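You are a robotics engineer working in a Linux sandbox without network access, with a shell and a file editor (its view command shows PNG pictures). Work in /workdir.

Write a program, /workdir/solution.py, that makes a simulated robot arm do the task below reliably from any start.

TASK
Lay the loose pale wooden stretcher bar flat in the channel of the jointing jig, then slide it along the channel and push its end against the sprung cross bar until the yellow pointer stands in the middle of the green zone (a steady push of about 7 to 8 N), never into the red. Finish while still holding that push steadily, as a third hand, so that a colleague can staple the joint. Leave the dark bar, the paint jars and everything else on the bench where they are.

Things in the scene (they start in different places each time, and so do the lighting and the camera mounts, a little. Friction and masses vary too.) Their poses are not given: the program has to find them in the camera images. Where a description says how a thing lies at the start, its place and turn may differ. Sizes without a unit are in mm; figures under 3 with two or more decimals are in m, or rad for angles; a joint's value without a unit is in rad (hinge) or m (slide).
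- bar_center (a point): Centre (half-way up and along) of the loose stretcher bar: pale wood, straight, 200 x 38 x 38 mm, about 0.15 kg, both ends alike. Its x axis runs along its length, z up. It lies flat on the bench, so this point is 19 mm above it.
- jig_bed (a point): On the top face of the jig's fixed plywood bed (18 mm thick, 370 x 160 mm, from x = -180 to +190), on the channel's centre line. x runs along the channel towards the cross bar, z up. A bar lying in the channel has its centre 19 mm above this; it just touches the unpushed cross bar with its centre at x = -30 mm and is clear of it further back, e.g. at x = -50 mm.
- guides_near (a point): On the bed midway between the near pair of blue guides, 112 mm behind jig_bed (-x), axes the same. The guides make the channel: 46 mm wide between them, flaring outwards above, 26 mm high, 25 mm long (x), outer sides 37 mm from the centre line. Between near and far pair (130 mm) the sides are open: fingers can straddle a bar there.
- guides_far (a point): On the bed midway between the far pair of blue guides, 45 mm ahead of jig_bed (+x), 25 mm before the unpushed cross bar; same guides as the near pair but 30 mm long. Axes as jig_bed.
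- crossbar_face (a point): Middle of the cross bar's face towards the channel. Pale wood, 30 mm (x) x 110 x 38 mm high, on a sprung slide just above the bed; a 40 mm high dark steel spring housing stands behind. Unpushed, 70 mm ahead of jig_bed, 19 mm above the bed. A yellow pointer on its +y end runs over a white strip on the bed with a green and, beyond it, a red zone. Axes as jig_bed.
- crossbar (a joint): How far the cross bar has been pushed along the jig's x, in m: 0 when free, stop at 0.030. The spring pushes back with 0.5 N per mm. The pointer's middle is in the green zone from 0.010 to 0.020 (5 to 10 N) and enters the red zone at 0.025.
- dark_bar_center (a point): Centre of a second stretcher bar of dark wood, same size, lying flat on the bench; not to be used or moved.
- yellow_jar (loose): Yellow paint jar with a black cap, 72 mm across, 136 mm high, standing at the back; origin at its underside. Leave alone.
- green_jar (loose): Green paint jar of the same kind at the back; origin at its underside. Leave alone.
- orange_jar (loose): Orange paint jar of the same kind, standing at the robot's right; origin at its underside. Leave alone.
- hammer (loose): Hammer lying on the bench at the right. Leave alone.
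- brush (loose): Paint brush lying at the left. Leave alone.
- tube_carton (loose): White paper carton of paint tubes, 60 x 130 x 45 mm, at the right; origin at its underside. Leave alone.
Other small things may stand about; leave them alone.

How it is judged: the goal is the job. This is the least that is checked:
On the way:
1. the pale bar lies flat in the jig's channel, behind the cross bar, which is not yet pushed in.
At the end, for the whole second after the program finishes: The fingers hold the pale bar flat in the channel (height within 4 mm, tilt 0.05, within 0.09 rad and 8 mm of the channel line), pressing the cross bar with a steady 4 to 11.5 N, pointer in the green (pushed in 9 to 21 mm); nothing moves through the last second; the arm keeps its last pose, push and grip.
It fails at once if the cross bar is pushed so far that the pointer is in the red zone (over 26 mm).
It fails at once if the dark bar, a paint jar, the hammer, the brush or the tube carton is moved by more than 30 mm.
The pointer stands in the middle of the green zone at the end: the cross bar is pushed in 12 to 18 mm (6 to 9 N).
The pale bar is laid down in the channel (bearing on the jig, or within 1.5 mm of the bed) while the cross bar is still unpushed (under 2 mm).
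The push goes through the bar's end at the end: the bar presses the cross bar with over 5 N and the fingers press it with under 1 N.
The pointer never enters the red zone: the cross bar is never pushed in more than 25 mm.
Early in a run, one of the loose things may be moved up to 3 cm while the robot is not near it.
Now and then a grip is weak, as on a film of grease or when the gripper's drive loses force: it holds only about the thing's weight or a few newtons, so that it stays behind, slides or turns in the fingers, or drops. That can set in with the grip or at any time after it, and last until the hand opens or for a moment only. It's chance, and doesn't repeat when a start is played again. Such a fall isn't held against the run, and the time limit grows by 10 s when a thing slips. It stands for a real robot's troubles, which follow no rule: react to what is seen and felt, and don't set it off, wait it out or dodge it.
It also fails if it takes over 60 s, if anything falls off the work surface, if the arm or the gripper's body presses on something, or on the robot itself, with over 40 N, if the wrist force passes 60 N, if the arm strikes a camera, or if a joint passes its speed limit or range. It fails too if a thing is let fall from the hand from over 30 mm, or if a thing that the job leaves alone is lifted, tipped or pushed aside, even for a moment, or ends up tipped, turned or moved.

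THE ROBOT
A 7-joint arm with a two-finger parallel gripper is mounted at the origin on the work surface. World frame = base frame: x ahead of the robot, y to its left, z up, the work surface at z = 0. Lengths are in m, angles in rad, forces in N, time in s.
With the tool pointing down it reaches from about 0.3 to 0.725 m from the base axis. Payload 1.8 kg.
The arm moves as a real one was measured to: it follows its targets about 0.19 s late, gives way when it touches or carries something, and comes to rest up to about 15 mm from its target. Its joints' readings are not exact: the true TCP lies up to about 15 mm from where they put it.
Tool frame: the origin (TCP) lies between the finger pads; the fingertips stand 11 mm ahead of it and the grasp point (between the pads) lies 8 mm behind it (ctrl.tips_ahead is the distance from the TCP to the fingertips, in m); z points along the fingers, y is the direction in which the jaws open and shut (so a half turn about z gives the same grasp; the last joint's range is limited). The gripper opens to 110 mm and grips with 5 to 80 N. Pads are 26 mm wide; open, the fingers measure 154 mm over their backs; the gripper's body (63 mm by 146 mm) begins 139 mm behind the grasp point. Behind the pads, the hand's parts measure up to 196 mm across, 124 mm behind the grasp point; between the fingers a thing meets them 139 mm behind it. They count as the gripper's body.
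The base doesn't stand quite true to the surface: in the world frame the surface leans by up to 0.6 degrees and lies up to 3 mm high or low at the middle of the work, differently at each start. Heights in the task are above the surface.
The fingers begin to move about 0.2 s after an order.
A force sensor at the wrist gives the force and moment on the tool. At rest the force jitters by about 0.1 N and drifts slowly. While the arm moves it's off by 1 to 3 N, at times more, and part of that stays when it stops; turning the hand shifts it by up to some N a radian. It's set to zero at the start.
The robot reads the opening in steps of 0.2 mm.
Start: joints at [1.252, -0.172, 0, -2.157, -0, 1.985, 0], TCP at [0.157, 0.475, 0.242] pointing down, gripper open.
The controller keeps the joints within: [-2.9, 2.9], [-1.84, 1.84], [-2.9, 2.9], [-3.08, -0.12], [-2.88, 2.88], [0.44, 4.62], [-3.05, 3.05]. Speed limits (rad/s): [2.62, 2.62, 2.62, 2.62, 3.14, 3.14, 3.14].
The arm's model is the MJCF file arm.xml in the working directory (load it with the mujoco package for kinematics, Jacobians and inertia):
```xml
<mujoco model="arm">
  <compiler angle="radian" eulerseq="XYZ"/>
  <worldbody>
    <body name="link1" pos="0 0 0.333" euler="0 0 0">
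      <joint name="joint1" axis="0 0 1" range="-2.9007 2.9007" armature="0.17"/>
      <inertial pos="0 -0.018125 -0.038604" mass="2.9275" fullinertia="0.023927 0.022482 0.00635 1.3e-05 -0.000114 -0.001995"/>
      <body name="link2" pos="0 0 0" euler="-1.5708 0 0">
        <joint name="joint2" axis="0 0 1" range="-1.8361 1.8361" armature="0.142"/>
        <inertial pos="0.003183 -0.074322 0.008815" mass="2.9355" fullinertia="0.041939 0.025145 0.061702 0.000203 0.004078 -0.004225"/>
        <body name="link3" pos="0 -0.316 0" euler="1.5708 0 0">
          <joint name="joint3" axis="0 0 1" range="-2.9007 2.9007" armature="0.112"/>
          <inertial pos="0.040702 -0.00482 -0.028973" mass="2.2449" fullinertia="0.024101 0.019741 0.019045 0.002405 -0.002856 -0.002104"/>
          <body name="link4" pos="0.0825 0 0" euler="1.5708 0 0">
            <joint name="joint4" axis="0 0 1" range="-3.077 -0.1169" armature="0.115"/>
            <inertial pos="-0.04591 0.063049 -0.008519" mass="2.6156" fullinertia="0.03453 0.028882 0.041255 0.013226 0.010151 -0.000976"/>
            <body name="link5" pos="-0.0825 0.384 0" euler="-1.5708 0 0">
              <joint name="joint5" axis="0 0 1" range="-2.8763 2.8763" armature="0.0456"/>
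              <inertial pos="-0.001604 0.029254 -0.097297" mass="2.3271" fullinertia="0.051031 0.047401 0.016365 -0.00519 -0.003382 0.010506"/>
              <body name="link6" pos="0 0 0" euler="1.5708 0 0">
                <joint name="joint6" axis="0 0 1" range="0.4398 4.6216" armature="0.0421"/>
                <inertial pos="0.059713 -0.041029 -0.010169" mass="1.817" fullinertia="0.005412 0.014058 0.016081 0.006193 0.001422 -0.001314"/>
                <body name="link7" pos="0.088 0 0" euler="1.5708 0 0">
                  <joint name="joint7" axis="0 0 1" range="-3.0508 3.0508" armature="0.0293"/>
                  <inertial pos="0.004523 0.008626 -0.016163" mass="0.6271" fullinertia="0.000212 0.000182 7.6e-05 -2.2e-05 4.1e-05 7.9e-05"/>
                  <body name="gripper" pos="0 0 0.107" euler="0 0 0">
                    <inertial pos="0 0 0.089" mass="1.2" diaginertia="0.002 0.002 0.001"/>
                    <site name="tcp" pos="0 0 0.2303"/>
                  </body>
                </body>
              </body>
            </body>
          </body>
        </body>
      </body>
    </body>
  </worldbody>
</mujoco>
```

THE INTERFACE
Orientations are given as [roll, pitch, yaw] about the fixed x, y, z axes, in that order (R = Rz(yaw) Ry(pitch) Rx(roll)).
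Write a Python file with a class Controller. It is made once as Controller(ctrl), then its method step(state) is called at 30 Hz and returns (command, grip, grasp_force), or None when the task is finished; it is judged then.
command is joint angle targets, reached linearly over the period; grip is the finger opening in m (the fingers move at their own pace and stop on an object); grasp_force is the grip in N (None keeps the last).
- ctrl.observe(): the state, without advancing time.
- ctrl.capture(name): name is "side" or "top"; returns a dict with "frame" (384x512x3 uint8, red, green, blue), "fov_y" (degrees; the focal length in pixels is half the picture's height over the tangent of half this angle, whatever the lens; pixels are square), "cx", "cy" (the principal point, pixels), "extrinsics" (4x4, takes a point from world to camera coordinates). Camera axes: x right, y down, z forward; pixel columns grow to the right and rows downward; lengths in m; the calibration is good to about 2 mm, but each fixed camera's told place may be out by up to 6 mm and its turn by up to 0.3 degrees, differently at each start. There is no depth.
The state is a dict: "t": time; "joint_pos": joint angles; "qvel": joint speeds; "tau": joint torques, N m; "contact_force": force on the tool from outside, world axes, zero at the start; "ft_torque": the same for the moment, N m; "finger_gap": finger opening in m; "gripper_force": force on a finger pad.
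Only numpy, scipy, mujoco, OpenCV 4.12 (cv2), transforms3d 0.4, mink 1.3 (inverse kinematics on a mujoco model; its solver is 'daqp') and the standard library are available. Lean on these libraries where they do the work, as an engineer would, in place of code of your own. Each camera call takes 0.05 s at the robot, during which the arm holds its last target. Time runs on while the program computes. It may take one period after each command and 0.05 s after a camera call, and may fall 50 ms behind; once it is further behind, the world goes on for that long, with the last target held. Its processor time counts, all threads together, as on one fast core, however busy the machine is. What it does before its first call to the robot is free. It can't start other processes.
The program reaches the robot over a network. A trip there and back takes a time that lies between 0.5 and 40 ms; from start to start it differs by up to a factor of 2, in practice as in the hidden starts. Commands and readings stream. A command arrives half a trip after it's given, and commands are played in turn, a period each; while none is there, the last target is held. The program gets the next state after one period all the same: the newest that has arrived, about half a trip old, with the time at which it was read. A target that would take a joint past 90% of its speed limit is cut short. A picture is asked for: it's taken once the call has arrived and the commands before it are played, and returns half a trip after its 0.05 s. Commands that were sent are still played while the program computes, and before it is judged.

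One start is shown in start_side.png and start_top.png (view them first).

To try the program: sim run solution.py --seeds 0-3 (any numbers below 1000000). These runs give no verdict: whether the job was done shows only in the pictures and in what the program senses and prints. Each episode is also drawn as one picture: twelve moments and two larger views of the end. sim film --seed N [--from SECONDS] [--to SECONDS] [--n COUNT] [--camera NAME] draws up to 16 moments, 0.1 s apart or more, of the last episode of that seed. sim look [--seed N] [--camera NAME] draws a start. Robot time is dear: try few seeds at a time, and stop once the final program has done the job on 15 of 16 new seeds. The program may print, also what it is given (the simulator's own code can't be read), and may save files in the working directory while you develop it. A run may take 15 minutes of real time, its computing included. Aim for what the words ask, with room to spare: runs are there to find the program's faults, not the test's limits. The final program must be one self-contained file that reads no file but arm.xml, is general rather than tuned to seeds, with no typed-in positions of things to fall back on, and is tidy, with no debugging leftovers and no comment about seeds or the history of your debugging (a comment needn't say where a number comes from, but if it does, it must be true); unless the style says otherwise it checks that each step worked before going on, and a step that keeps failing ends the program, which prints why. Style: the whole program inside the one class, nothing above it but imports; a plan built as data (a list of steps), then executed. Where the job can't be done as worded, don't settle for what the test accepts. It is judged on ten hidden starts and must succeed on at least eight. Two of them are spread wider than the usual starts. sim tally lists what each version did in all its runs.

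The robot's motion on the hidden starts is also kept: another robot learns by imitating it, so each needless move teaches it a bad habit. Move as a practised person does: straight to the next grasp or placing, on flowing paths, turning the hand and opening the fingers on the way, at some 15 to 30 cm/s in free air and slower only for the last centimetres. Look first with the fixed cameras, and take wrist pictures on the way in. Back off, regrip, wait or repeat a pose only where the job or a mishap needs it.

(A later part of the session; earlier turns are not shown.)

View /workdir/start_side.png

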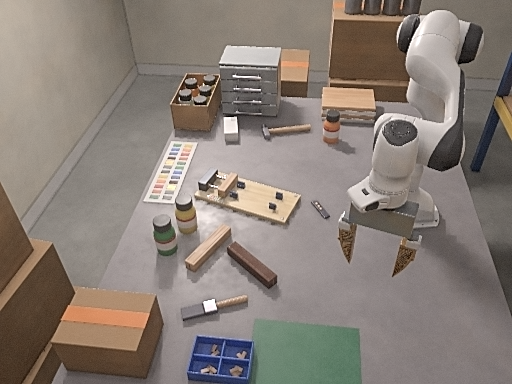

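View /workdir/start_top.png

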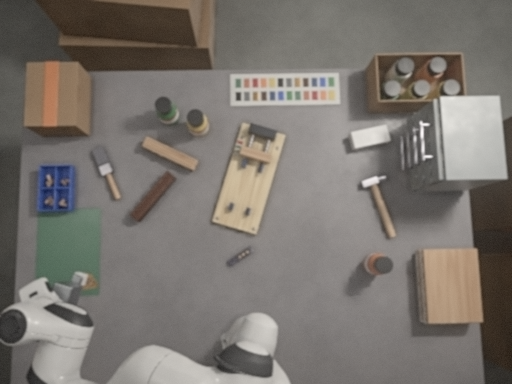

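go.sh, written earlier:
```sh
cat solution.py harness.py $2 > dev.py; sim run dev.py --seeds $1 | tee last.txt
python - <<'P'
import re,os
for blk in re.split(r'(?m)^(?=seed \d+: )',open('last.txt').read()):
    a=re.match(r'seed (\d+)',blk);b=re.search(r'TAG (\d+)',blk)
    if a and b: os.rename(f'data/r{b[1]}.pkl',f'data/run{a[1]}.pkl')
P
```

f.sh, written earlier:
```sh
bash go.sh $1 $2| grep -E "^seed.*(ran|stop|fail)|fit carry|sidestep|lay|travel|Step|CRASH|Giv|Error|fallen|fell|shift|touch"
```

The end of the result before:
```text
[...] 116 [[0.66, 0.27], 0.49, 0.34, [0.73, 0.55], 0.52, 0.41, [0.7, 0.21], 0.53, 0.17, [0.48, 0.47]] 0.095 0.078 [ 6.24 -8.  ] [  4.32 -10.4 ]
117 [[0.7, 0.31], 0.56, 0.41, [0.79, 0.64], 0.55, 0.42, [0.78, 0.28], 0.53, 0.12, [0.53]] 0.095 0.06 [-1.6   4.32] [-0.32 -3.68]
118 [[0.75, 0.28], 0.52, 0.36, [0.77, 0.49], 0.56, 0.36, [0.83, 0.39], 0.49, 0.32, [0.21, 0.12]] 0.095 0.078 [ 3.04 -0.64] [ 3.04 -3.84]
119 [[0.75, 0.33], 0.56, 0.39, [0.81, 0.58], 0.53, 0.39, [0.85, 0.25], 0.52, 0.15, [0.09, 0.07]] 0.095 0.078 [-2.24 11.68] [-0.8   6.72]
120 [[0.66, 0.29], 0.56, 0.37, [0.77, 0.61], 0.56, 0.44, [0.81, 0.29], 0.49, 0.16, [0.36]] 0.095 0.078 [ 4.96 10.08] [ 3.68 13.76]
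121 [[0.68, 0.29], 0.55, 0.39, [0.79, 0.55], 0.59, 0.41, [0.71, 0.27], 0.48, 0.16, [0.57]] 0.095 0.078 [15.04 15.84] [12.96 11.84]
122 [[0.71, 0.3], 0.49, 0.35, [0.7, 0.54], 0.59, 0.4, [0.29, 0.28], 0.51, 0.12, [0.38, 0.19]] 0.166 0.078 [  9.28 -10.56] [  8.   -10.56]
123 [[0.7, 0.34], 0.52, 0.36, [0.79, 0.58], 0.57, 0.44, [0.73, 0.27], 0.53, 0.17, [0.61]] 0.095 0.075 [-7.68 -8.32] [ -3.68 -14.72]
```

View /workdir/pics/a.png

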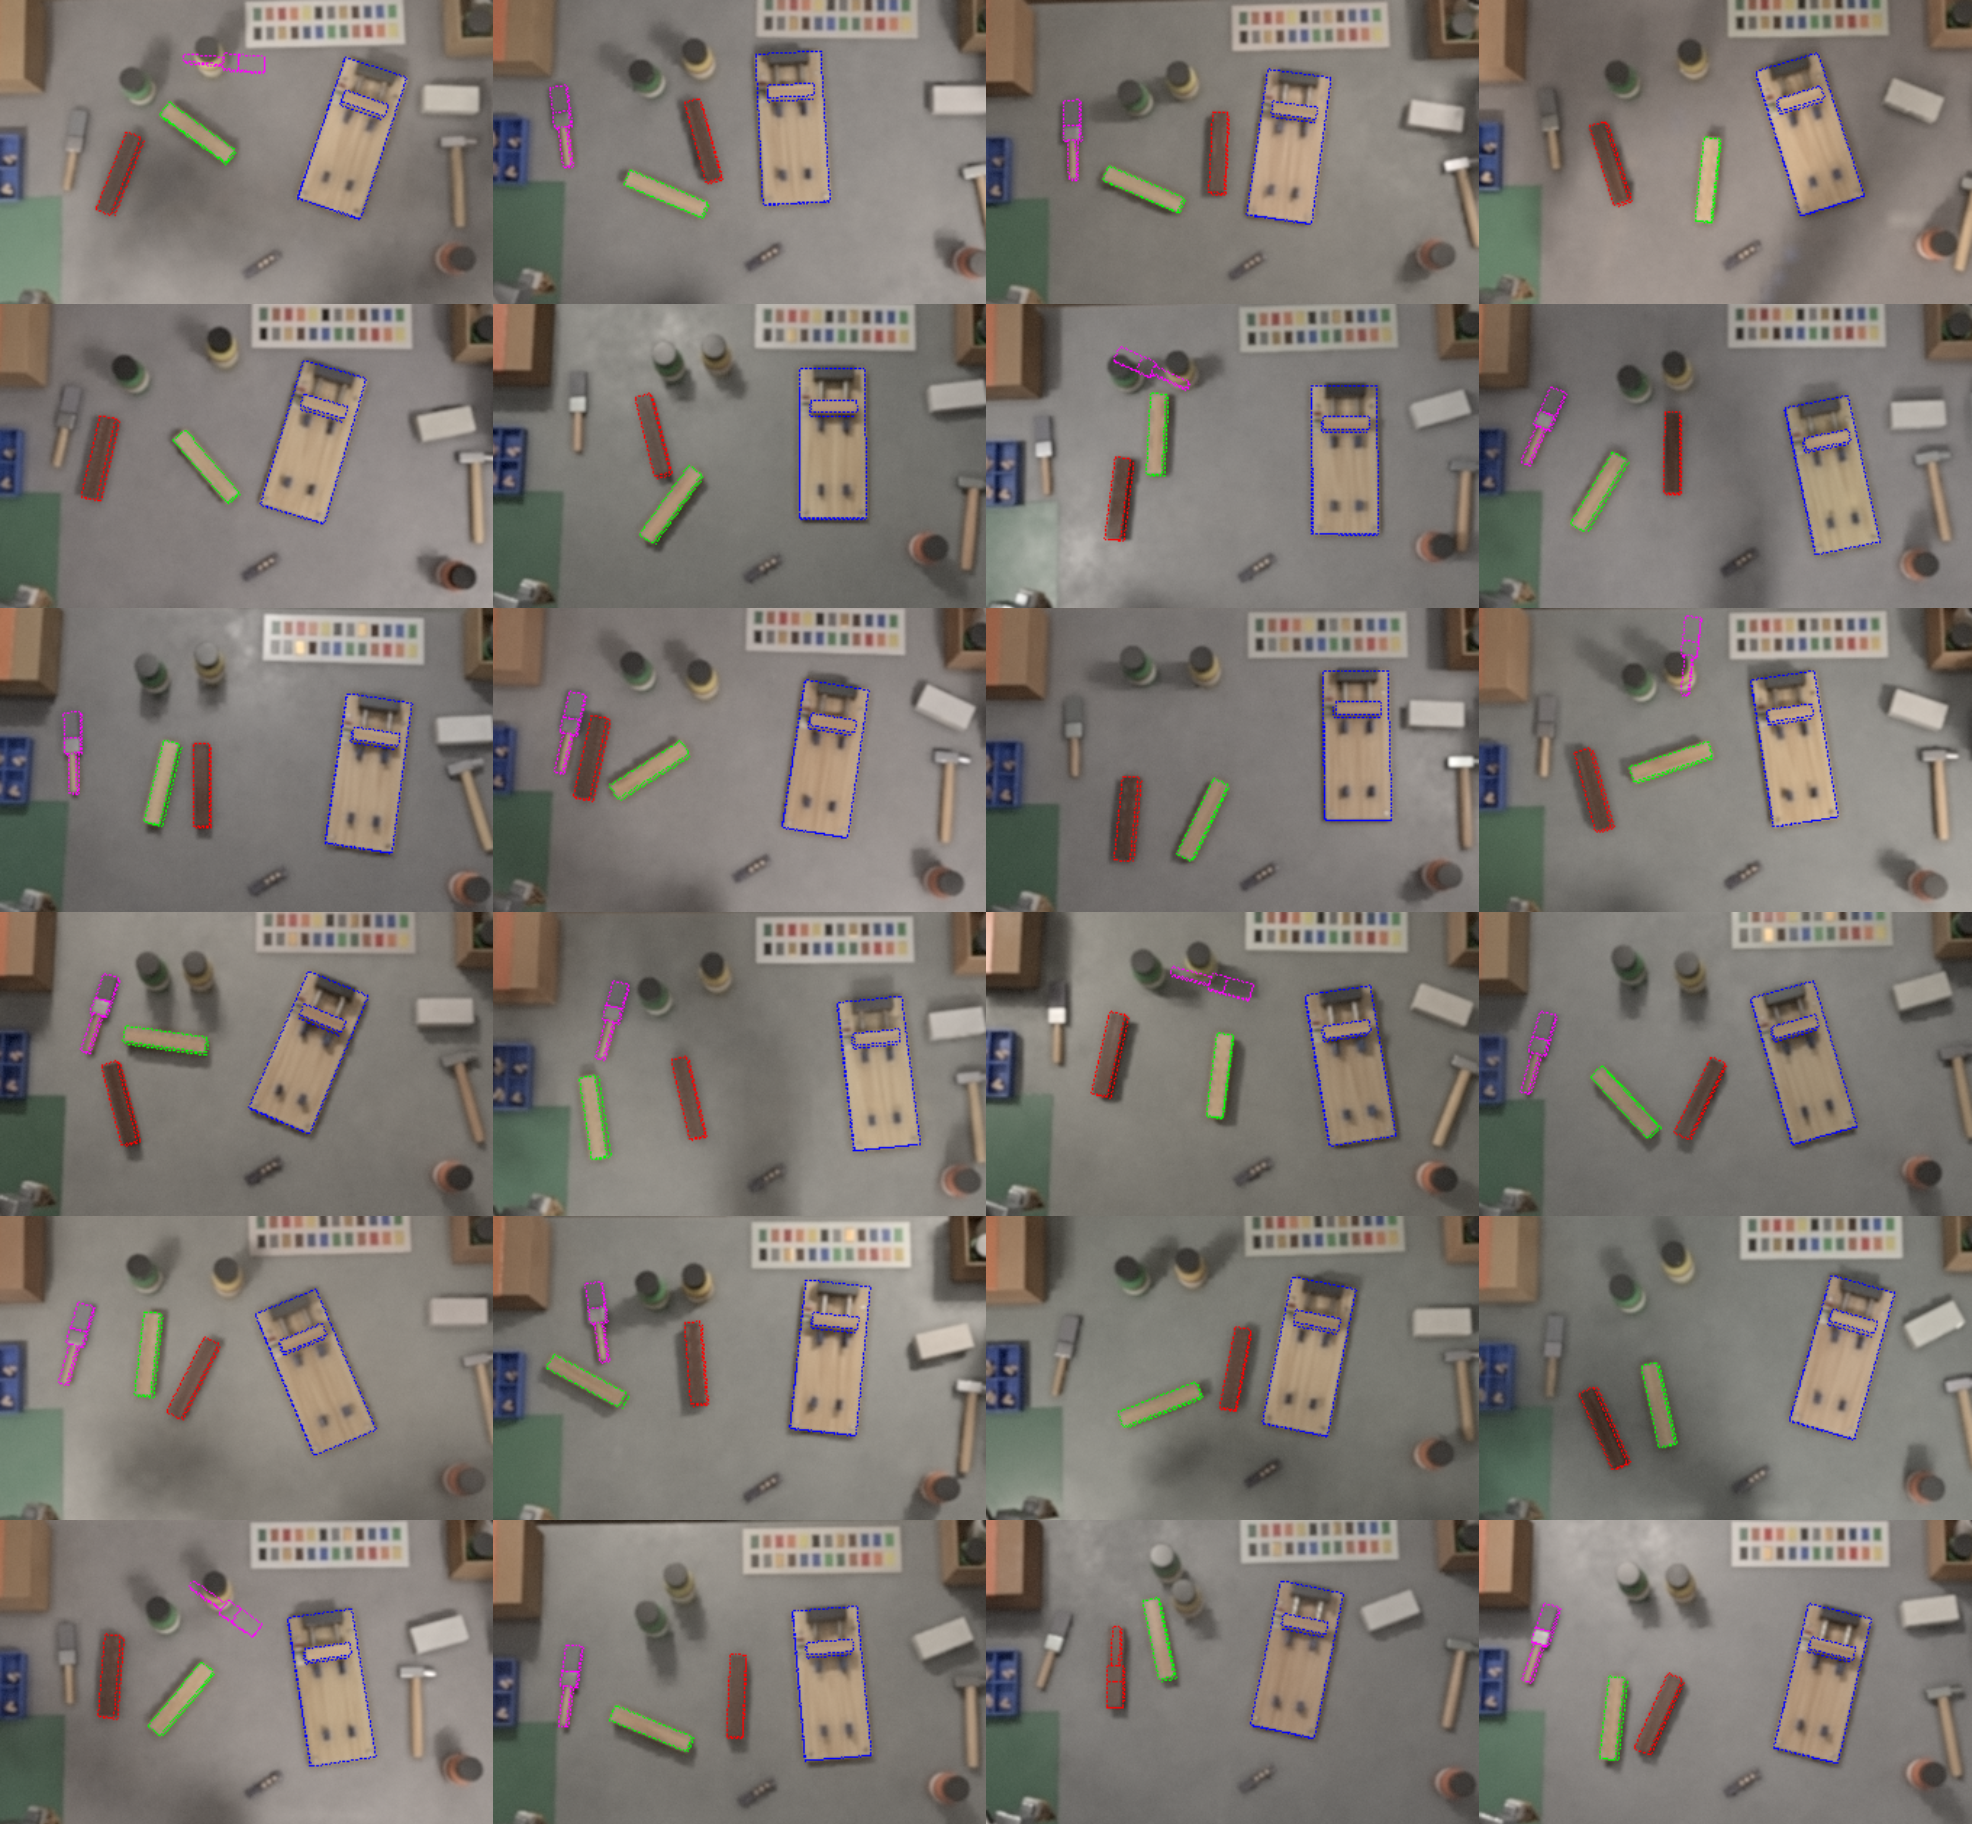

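```bash
cd /workdir; cat -n solution.py | sed -n 1,470p
```

```bash
cd /workdir; cat -n solution.py | sed -n 470,900p
```

```bash
cd /workdir; ls; cat ed.py go.sh f.sh fn.sh off.py t4.py harness.py; sim tally | tail -30
```

```text
     1	from collections import Counter, deque
     2	from itertools import product
     3	
     4	import cv2
     5	import mink
     6	import mujoco
     7	import numpy as np
     8	from scipy.spatial.transform import Rotation
     9	
    10	
    11	class Controller:
    12	    """Lays the pale stretcher bar in the jig and holds it against the sprung cross bar.
    13	
    14	    The top camera finds things; the side camera measures them, and the hand against them.
    15	    Things are kept in the side camera's frame, the arm's targets in the frame of its joint
    16	    readings; `bias` leads from the second to the first. Poses are (x, y, z, yaw).
    17	    Every step is a generator that yields once a period. It returns None, or what went wrong
    18	    and the name of the remedy: a list of steps that replaces the rest of the plan.
    19	    """
    20	
    21	    PLAN = ["survey", "reach", "grip", "carry", "lay", "push"]
    22	    REMEDIES = {
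    23	        "start over": ["withdraw", *PLAN],
    24	        "reach again": ["reach", "grip", "carry", "lay", "push"],
    25	        "grip again": ["put_back", "grip", "carry", "lay", "push"],
    26	        "set down": ["set_down", "regrip", "grip", "lay", "push"],
    27	        "regrip": ["ease_off", "regrip", "grip", "lay", "push"],
    28	    }
    29	    TRIES = 4
    30	    DT = 1 / 30
    31	
    32	    # Things, as boxes: (x range, y range, z range) in their own frames.
    33	    HALF = 0.019
    34	    BAR = ((-0.1, 0.1), (-HALF, HALF), (-HALF, HALF))
    35	    BED_TOP = 0.018
    36	    GUIDE_HEIGHT = 0.026
    37	    LEDGE = 0.013  # the guides' flare starts from a narrow ledge at this height
    38	    BED = ((-0.18, 0.19), (-0.08, 0.08), (-BED_TOP, 0))
    39	    CROSSBAR = ((0.07, 0.1), (-0.055, 0.055), (0.001, 0.039))
    40	    HOUSING = ((0.155, 0.185), (-0.05, 0.05), (0, 0.04))
    41	    GUIDES = tuple(product(((-0.1245, -0.0995), (0.03, 0.06)),
    42	                           ((-0.037, -0.023), (0.023, 0.037)), ((0, GUIDE_HEIGHT),)))
    43	    BRUSH = (((-0.05, 0.048), (-0.0095, 0.0095), (0.002, 0.02)),  # handle, ferrule, bristles
    44	             ((0.048, 0.086), (-0.02, 0.02), (0.003, 0.017)),
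    45	             ((0.086, 0.151), (-0.02, 0.02), (0.004, 0.014)))
    46	    HAND_BODY = ((-0.0235, 0.0235), (-0.072, 0.072), (-0.214, -0.145))
    47	    WRIST = ((-0.045, 0.045), (-0.045, 0.045), (-0.45, -0.228))
    48	    FINGER = 0.022  # thickness at the pad
    49	    JAR_HEIGHT = 0.136
    50	    FACES = np.array([[0, 1, 3, 2], [4, 6, 7, 5], [0, 4, 5, 1], [2, 3, 7, 6], [0, 2, 6, 4], [1, 5, 7, 3]])
    51	
    52	    # The job. LAY_X and TOUCH_X are places of the bar's centre along the channel.
    53	    LAY_X, TOUCH_X = -0.05, -0.03
    54	    PUSH, SPRING = 0.015, 500.0
    55	    GRASP_DEPTH = 0.001  # TCP below the bar's centre
    56	    GRIP_FORCE, LIGHT_GRIP = 50.0, 5.0
    57	    BAR_WEIGHT, BEARING_FORCE = 1.5, 3.0
    58	    BED_FRICTION = 1.0
    59	    GIVE = 0.1  # share of a push that the arm and fingers take up unseen by the joints
    60	    CRUISE = 0.28
    61	    LEVER = 0.36  # from the point the wrist's moment refers to, to the held bar's underside
    62	    # Touching the channel shows the bar this much nearer to the side camera, and higher, than it looks.
    63	    SIGHT_ERROR = (0.003, 0.001)
    64	
    65	    # The arm's servo: joint and tool springs and dampers, joint friction and offset, delay in periods.
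    66	    JOINT_K = np.array([40.0, 30, 50, 25, 35, 25, 10])
    67	    JOINT_D = np.array([4.0, 6, 5, 5, 3, 2, 1])
    68	    TOOL_K = np.repeat([400.0, 15], 3)
    69	    TOOL_D = np.repeat([37.0, 2], 3)
    70	    FRICTION = np.array([0.35, 1.35, 0, 0.95, 0, 0.65, 0.43])
    71	    REST_TORQUE = np.array([-0.15, -0.65, 0, 0.25, 0, -0.08, 0])
    72	    DELAY = 4
    73	    MOVING = [0, 1, 3, 4, 5, 6]  # the elbow's swivel stays at zero
    74	
    75	    ZOOM = 3
    76	    COLOUR_MIX = np.array([[0.33, 0.34, 0.33], [1.2, 0, -1.2], [0.7, -1.4, 0.7]], np.float32)
    77	
    78	    def __init__(self, ctrl):
    79	        self.ctrl = ctrl
    80	        self.model = mujoco.MjModel.from_xml_path("arm.xml")
    81	        self.data = mujoco.MjData(self.model)
    82	        self.arm = mink.Configuration(self.model)
    83	        self.tool_task = mink.FrameTask("tcp", "site", position_cost=1.0, orientation_cost=0.3)
    84	        self.elbow_task = mink.PostureTask(self.model, cost=[0, 0, 0.1, 0, 0, 0, 0])
    85	        self.elbow_task.set_target(np.zeros(7))
    86	
    87	        self.state = ctrl.observe()
    88	        self.arm.update(self.state["joint_pos"])
    89	        self.tcp, self.axes = self.forward(self.state["joint_pos"])
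    90	        self.home = np.r_[self.tcp, self.yaw_of(self.axes)]
    91	        self.goal = self.home.copy()  # where the strokes under way will end
    92	        self.strokes = []
    93	        self.clock = 0.0
    94	        self.sent = deque([self.home] * (self.DELAY + 1), maxlen=self.DELAY + 1)
    95	        self.trim = np.zeros(6)  # offset to the target that cancels the tracking error
    96	        self.load = np.zeros(3)  # force the tool is to exert
    97	        self.wrenches = deque(maxlen=4)
    98	        self.tare = np.zeros(6)
    99	        self.mode = "free"  # or "bearing" on the bed, or "still"
   100	        self.command = self.state["joint_pos"]
   101	        self.opening, self.grip_force = self.state["finger_gap"], self.GRIP_FORCE
   102	
   103	        self.bias, self.yaw_bias = np.zeros(3), 0.0
   104	        self.first = None  # the first picture of each camera
   105	        self.offsets = []  # (place, shift there from the top camera's frame to the side camera's)
   106	        self.jig = self.bar = self.grasp = None
   107	        self.others = []  # (boxes, pose) of the dark bar and the brush
   108	        self.jars = np.zeros((0, 2))
   109	        self.in_hand = np.zeros(3)  # the bar's centre in the tool frame
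   110	        self.travel = 0.0  # of the cross bar, as last seen
   111	        self.runner = self.execute(self.PLAN)
   112	
   113	    # ------------------------------------------------------------------ running the plan
   114	
   115	    def step(self, state):
   116	        self.state = state
   117	        self.tcp, self.axes = self.forward(state["joint_pos"])
   118	        self.wrenches.append(np.r_[state["contact_force"], state["ft_torque"]])
   119	        try:
   120	            next(self.runner)
   121	        except StopIteration:
   122	            return None
   123	        if self.mode != "still":
   124	            self.command = self.servo()
   125	        self.clock += self.DT
   126	        return self.command, self.opening, self.grip_force
   127	
   128	    def execute(self, plan):
   129	        steps, failures = deque(plan), Counter()
   130	        while steps:
   131	            name = steps.popleft()
   132	            fault = yield from getattr(self, name)()
   133	            if fault:
   134	                reason, remedy = fault
   135	                failures[name] += 1
   136	                if failures[name] == self.TRIES:
   137	                    print(f"Giving up, step '{name}' keeps failing: {reason}.")
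   138	                    return
   139	                print(f"Step '{name}' failed: {reason}. Remedy: {remedy}.")
   140	                steps = deque(self.REMEDIES[remedy])
   141	
   142	    # ------------------------------------------------------------------ the steps
   143	
   144	    def survey(self):
   145	        """Finds the jig, the pale bar and the things that may be in the way."""
   146	        top, side = self.picture("top"), self.picture("side")
   147	        pale, dark = self.wood_maps(top)
   148	        if self.jig is None:
   149	            spot = self.scan(top, pale, self.BED_TOP, (0.37, 0.16), 0.03)[0][1]
   150	            fits = [self.fit_both(top, side, self.jig_parts(), spot + [0, 0, 0, turn]) for turn in (0, np.pi)]
   151	            score, jig, shift = max(fits, key=lambda fit: fit[0])
   152	            if score < 0.33:
   153	                return "the jig is not to be seen", "start over"
   154	            self.jig, self.offsets, self.first = jig, [(jig[:3], shift)], {"top": top, "side": side}
   155	        top = self.shifted(top, self.offsets[0][1])
   156	        for likeness in (pale, dark):
   157	            self.blank(top, likeness, self.placed(self.jig_parts(), self.jig))
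   158	        if self.bar is None:
   159	            bar, shift = self.find_bar(top, side, pale)
   160	            if bar is not None:
   161	                self.offsets.append((bar[:3], self.offsets[0][1] + shift))
   162	        else:
   163	            bar = self.find_fallen_bar(top, side, pale)
   164	        if bar is None:
   165	            return "the pale bar is not to be seen", "start over"
   166	        self.bar = bar
   167	        top = self.shifted(top, self.camera_offset(bar[:3]) - self.offsets[0][1])
   168	        self.jars = self.find_jars(top, side)
   169	        others = [((self.BAR,), self.find_bar(top, side, dark)[0]), (self.BRUSH, self.find_brush(top, side, pale))]
   170	        self.others = [(boxes, pose) for boxes, pose in others if pose is not None]
   171	        yield
   172	
   173	    def reach(self):
   174	        """Comes down with the fingers on both sides of the bar, looking again on the way."""
   175	        self.stroke(self.choose_grasp() + [0, 0, 0.085, 0], self.CRUISE)
   176	        yield from self.until_left(0.35)
   177	        self.stroke(self.goal - [0, 0, 0.025, 0], 0.1)
   178	        yield from self.until_left(0.5)
   179	        side = self.picture("side")
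   180	        if not self.find_hand(side):
   181	            return "the hand is not to be seen", "start over"
   182	        hand, shape = self.hand_parts(side), [self.box(self.BAR)]
   183	        if self.bar[2] == self.HALF:
   184	            bar, score = self.fit_flat(side, shape, self.bar, 0.04, 0.25, hand)
   185	            if score < 0.3:
   186	                return "the pale bar is no longer where it was", "start over"
   187	            self.bar = bar
   188	            yield
   189	        for boxes, pose in list(self.others):
   190	            if np.linalg.norm((pose - self.bar)[:2]) < 0.25:
   191	                parts = [self.box(part) for part in boxes]
   192	                now, score = self.fit_flat(side, parts, pose, 0.036, 0.08, hand + self.placed(shape, self.bar))
   193	                if score > 0.3 and np.linalg.norm((now - pose)[:2]) > 0.004:
   194	                    self.others.append((boxes, now))
   195	                yield
   196	
   197	        grasp = self.choose_grasp()
   198	        far_off = np.linalg.norm((grasp - self.goal)[:2]) > 0.02 or abs((grasp - self.goal)[3]) > 0.15
   199	        self.stroke(np.r_[grasp[:2], self.goal[2], grasp[3]], 0.15, ramp=0.3)
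   200	        if far_off:
   201	            yield from self.until_left(0.25)
   202	        self.tare = self.wrench()
   203	        self.stroke(grasp, 0.11, ramp=0.4)
   204	        yield from self.until_left(0, lambda: self.contact()[2] < 5)
   205	        if self.contact()[2] >= 5:
   206	            self.halt()
   207	            if self.goal[2] > grasp[2] + 0.013:
   208	                return "a finger came down on something", "reach again"
   209	            self.stroke(self.goal + [0, 0, 0.004, 0], 0.05, ramp=0.2)
   210	            yield from self.until_left(0)
   211	
   212	    def grip(self):
   213	        """Closes the fingers and notes where the bar sits in them."""
   214	        self.opening, self.grip_force = 0.0, self.GRIP_FORCE
   215	        gaps, start = deque(maxlen=3), self.state["finger_gap"]
   216	        for _ in range(45):
   217	            yield
   218	            gaps.append(self.state["finger_gap"])
   219	            if gaps[-1] > start - 0.002:
   220	                self.tare = self.wrench() - [0, 0, self.BAR_WEIGHT, 0, 0, 0]
   221	            elif len(gaps) == 3 and np.ptp(gaps) < 0.0005:
   222	                break
   223	        if not self.holding():
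   224	            return f"the fingers closed to {1000 * gaps[-1]:.0f} mm, not on the bar", "start over"
   225	        self.in_hand = self.axes.T @ (self.bar[:3] - self.tcp - self.bias) * [1, 0, 1]
   226	        self.load = np.array([0, 0, self.BAR_WEIGHT])
   227	
   228	    def carry(self):
   229	        """Lifts the bar, takes it over the channel and lines it up there by eye."""
   230	        if self.in_channel(self.bar):
   231	            return None
   232	        height, self.grasp = self.carry_height(), self.goal.copy()
   233	        self.stroke(self.goal + [0, 0, height + self.HALF - self.bar[2], 0], 0.22, ramp=0.4)
   234	        while self.left() > 0.42 and self.holding():
   235	            if self.weak() and self.held_centre()[2] < self.bar[2] + 0.005:
   236	                return "the grip is weak", "grip again"
   237	            yield
   238	        for level, speed in ((height - self.BED_TOP, self.CRUISE), (0.055, 0.15)):
   239	            if self.holding():
   240	                self.stroke(self.over_channel(self.LAY_X, level), speed)
   241	                yield from self.until_left(0.35, self.holding)
   242	        if not self.holding():
   243	            self.brake()
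   244	            self.load = np.zeros(3)
   245	            near = np.linalg.norm((self.held_centre() - self.bar[:3])[:2]) < 0.03
   246	            return "the bar slipped out of the fingers", "reach again" if near else "start over"
   247	        if not self.find_held_bar(self.picture("side")):
   248	            return "the bar has slid or turned in the fingers", "set down"
   249	        self.stroke(self.over_channel(self.LAY_X, self.GUIDE_HEIGHT + 0.014), 0.08, ramp=0.3)
   250	        yield from self.until_left(0.3)
   251	
   252	    def lay(self, tries=5):
   253	        """Lowers the bar until it bears on the bed, stepping aside if it meets a guide."""
   254	        for _ in range(tries):
   255	            touched = yield from self.descend(tare_above=self.GUIDE_HEIGHT + 0.006)
   256	            if not self.holding():
   257	                return "the bar slipped out of the fingers", "start over"
   258	            if not touched:
   259	                return "the bar does not come to bear on the bed", "regrip"
   260	            if self.height() < 0.55 * self.LEDGE:
   261	                self.grip_force = self.LIGHT_GRIP  # lets the bar turn flat on the bed as it starts to slide
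   262	                self.mode, self.load = "bearing", np.array([0, 0, self.BAR_WEIGHT - self.BEARING_FORCE])
   263	                return None
   264	            self.stroke(self.goal + self.sidestep(), 0.04, ramp=0.25)
   265	            yield from self.until_left(0.05)
   266	        return "the bar keeps catching on the guides", "set down"
   267	
   268	    def descend(self, tare_above=np.inf):
   269	        """Lowers the held bar until it meets something, and tells if it did."""
   270	        floor = self.over_channel(self.LAY_X, -0.014)[2]
   271	        self.stroke(np.r_[self.goal[:2], floor, self.goal[3]], 0.035, ramp=0.3)
   272	        while self.left() > 0 and self.holding():
   273	            if self.height() > tare_above:
   274	                self.tare = self.wrench()
   275	            elif self.contact()[2] > 2 or (abs(self.contact()[1]) > 1.5 and self.height() > self.LEDGE):
   276	                break
   277	            yield
   278	        touched = self.left() > 0
   279	        self.halt()
   280	        yield from self.pause(0.13)
   281	        return touched
   282	
   283	    def push(self):
   284	        """Slides the bar against the cross bar and pushes until that is seen in the middle of the green."""
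   285	        touch, first_touch = self.TOUCH_X, None
   286	        target = touch + self.PUSH
   287	        for look in range(7):
   288	            yield from self.slide(target, touch, look_at=touch + 0.006 if look == 0 else np.inf)
   289	            if not self.holding():
   290	                return "the bar slipped out of the fingers", "start over"
   291	            side = self.picture("side")
   292	            self.travel = self.crossbar_travel(side)
   293	            touch = self.bar_in_jig(side)[0] - self.travel
   294	            first_touch = touch if first_touch is None else min(first_touch, touch)
   295	            if self.weak() or touch > min(first_touch + 0.007, self.TOUCH_X + 0.018):
   296	                return "the bar slides in the fingers", "regrip"
   297	            if self.mode == "still" and abs(self.travel - self.PUSH) < 0.0015:
   298	                return None
   299	            target = touch + self.PUSH + self.GIVE * (self.PUSH - self.travel)
   300	        return "the cross bar does not settle in the green", "regrip"
   301	
   302	    def slide(self, target, touch, look_at):
   303	        """Moves the bar's centre to target along the channel and holds still, or returns on passing look_at.
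   304	
   305	        It creeps over the last millimetres and stops on arrival, as the joints' friction would
   306	        leave a move of set length short or long.
   307	        """
   308	        along = self.turned(self.jig[3])[:, 0]
   309	        self.mode = "bearing"
   310	        self.brake()
   311	        direction = np.sign(target - self.bar_in_jig()[0])
   312	        ahead = (self.over_channel(target - 0.004, 0) - self.goal)[:3] @ along
   313	        if ahead > 0.001:
   314	            self.stroke(self.goal + np.r_[along * ahead, 0], 0.028, ramp=0.4)
   315	        creeping = False
   316	        while not creeping or self.left() > 0:
   317	            if not creeping and self.left() < 0.35:
   318	                self.stroke(self.goal + np.r_[along * direction * 0.012, 0], 0.009, ramp=0.25)
   319	                creeping = True
   320	            if self.bar_in_jig()[0] > touch - 0.009:
   321	                self.grip_force = self.GRIP_FORCE
   322	            if self.bar_in_jig()[0] > look_at:
   323	                return
   324	            later, _ = self.forward(self.state["joint_pos"] + self.state["qvel"] * self.DELAY * self.DT)
   325	            coming = self.bar_in_jig()[0] + (later - self.tcp) @ along
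   326	            spring = self.SPRING * np.clip(coming - touch, 0, self.PUSH)
   327	            self.load[:2] = along[:2] * (spring + direction * self.BED_FRICTION)
   328	            if direction * (coming - target) > 0 or direction * -self.contact()[0] > 12:
   329	                break
   330	            yield
   331	        self.halt(along)
   332	        self.load[:2] = along[:2] * spring
   333	        yield
   334	        self.mode = "still"
   335	        yield from self.pause(0.4)
   336	
   337	    # ------------------------------------------------------------------ steps after a mishap
   338	
   339	    def withdraw(self):
   340	        """Lets go and clears the cameras' view."""
   341	        self.mode, self.load = "free", np.zeros(3)
   342	        if self.state["finger_gap"] > 0.02:
   343	            yield from self.let_go()
   344	        self.stroke(np.r_[self.goal[:2], self.home[2], self.goal[3]], self.CRUISE)
   345	        yield from self.until_left(0.55)
   346	        self.stroke(self.home, self.CRUISE)
   347	        yield from self.until_left(0.1)
   348	
   349	    def put_back(self):
   350	        """Breaks off the lift and opens the fingers where they gripped."""
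   351	        self.halt()
   352	        self.load = np.zeros(3)
   353	        self.stroke(self.grasp, 0.05, ramp=0.25)
   354	        yield from self.until_left(0)
   355	        yield from self.let_go(0.05)
   356	
   357	    def set_down(self):
   358	        """Lowers a bar that sits askew into the channel, letting it turn flat in a light grip."""
   359	        self.stroke(np.r_[self.over_channel(self.LAY_X, 0)[:2], self.goal[2:]], 0.08, ramp=0.3)
   360	        yield from self.until_left(0)
   361	        self.tare = self.wrench()
   362	        yield from self.descend()
   363	        self.grip_force = self.LIGHT_GRIP
   364	        yield from self.pause(0.2)
   365	        yield from self.lay(tries=3)
   366	        self.mode = "free"
   367	
   368	    def ease_off(self):
   369	        """Lets the spring out, so that it cannot shoot the bar back when the fingers open."""
   370	        self.mode, self.load = "free", np.zeros(3)
   371	        self.halt()
   372	        self.stroke(self.goal - np.r_[self.turned(self.jig[3])[:, 0] * (max(self.travel, 0) + 0.003), 0], 0.03, ramp=0.3)
   373	        yield from self.until_left(0)
   374	        self.travel = 0.0
   375	
   376	    def regrip(self):
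   377	        """Opens the fingers and brings them to the middle of the bar in the channel."""
   378	        self.load = np.zeros(3)
   379	        yield from self.let_go()
   380	        self.bar = self.find_bar_in_channel(self.picture("side"))
   381	        if self.bar is None:
   382	            self.bar = self.jig
   383	            return "the bar is not in the channel", "start over"
   384	        self.stroke(np.r_[self.bar[:3] - [0, 0, self.GRASP_DEPTH] - self.bias, self.goal[3]], 0.05, ramp=0.3)
   385	        yield from self.until_left(0)
   386	
   387	    def let_go(self, opening=0.064):
   388	        self.opening = max(self.opening, opening)
   389	        for _ in range(30):
   390	            if self.state["finger_gap"] > self.opening - 0.003:
   391	                break
   392	            yield
   393	
   394	    # ------------------------------------------------------------------ choosing targets
   395	
   396	    def choose_grasp(self):
   397	        """The tool's pose for the grasp; sets the opening to the room beside the bar."""
   398	        jig_yaw = self.nearest_half_turn(self.jig[3], 0)
   399	        yaw = min(self.bar[3] + np.pi * np.arange(-3, 4), key=lambda y: abs(y - self.goal[3]) + 1.2 * abs(y - jig_yaw))
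   400	        axes = self.turned(yaw)
   401	        things = [((self.BED, self.CROSSBAR, self.HOUSING, *self.GUIDES), self.jig), *self.others]
   402	        tops = [np.c_[self.jars, np.full(len(self.jars), self.JAR_HEIGHT)]]
   403	        for boxes, pose in things:
   404	            tops += self.placed([self.box((np.linspace(*x, 40), np.linspace(*y, 12), z[1:])) for x, y, z in boxes], pose)
   405	        lengthwise, sideways, heights = ((np.vstack(tops) - self.bar[:3]) @ axes).T
   406	
   407	        def play(offset, tips):
   408	            """Room on either side of a finger that comes down this far along the bar, to this height."""
   409	            beside = (np.abs(lengthwise - offset) < 0.02) & (np.abs(sideways) > self.HALF) & (heights > tips + 0.001)
   410	            return min((np.min(np.abs(sideways[beside]), initial=1.0) - self.HALF - self.FINGER) / 2, 0.02)
   411	
   412	        # A shallow grasp keeps the fingertips above low things, such as the brush or the bed.
   413	        deep = -self.GRASP_DEPTH - self.ctrl.tips_ahead
   414	        offset, tips = max(product(np.linspace(-0.025, 0.025, 11), (deep, 0.001)),
   415	                           key=lambda c: min(play(*c), 0.012) - 0.1 * abs(c[0]) - 0.006 * (c[1] > deep))
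   416	        self.opening = 2 * (self.HALF + max(play(offset, tips), 0.005))
   417	        return np.r_[self.bar[:3] + axes @ [offset, 0, tips + self.ctrl.tips_ahead] - self.bias, yaw]
   418	
   419	    def over_channel(self, x, height):
   420	        """The tool's pose that has the bar's centre at x in the channel, its underside at that height."""
   421	        yaw = self.nearest_half_turn(self.jig[3], 0) - self.yaw_bias
   422	        centre = self.jig[:3] + self.turned(self.jig[3]) @ [x, 0, height + self.HALF]
   423	        return np.r_[centre - self.downward(yaw) @ self.in_hand - self.bias, yaw]
   424	
   425	    def carry_height(self):
   426	        """Height of the bar's underside on the way: over the jars only if it passes near one."""
   427	        for pose in np.linspace(self.goal, self.over_channel(self.LAY_X, 0), 25):
   428	            local = np.abs((self.jars - (pose[:2] + self.bias[:2])) @ self.turned(pose[3])[:2, :2])
   429	            if np.any(np.linalg.norm(np.maximum(local - [0.1, self.HALF], 0), axis=1) < 0.055):
   430	                return self.JAR_HEIGHT + 0.03
   431	        return max(0.095, self.bar[2] + 0.04)
   432	
   433	    def sidestep(self):
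   434	        """The move off the guide that the bar has met: the flare pushes it, a ledge tips it."""
   435	        _, fy, fz, mx, _, mz = self.contact()
   436	        early = self.height() - self.LEDGE
   437	        # A bar that hangs lower than was thought has also been aimed too far from the side camera.
   438	        camera_side = np.sign(self.turned(self.jig[3])[:, 1] @ (self.eye(self.first["side"]) - self.jig[:3]))
   439	        hint = self.LEVER * fy - mx + camera_side * 16 * np.clip(early, -0.004, 0.004)
   440	        away = np.sign(fy if abs(fy) > 0.35 * fz else hint)
   441	        distance = 0.0042 + 0.7 * np.clip(early, 0, 0.012)
   442	        return np.r_[self.turned(self.jig[3]) @ [0, away * distance, 0.002], np.clip(0.1 * mz, -0.025, 0.025)]
   443	
   444	    def over_bed(self, points, margin=0.0):
   445	        local = ((points - self.jig[:3]) @ self.turned(self.jig[3]))[..., :2]
   446	        low, high = np.transpose(self.BED[:2])
   447	        return np.all((local > low - margin) & (local < high + margin), axis=-1)
   448	
   449	    def in_channel(self, bar):
   450	        x, y, z = (bar[:3] - self.jig[:3]) @ self.turned(self.jig[3])
   451	        return -0.085 < x < -0.025 and abs(y) < 0.008 and abs(z - self.HALF) < 0.001 and abs(np.sin(bar[3] - self.jig[3])) < 0.07
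   452	
   453	    # ------------------------------------------------------------------ feeling
   454	
   455	    def wrench(self):
   456	        return np.mean(self.wrenches, axis=0)
   457	
   458	    def contact(self):
   459	        """Force and moment on the tool since the tare, in the jig's axes."""
   460	        return ((self.wrench() - self.tare).reshape(2, 3) @ self.turned(self.jig[3])).ravel()
   461	
   462	    def holding(self):
   463	        return 0.032 < self.state["finger_gap"] < 0.042
   464	
   465	    def weak(self):
   466	        return self.state["gripper_force"] < self.GRIP_FORCE / 2
   467	
   468	    def held_centre(self, shot=None):
   469	        """Where the held bar's centre is now, or was in a picture."""
   470	        tcp, axes = (shot["tcp"], shot["axes"]) if shot else (self.tcp, self.axes)
```

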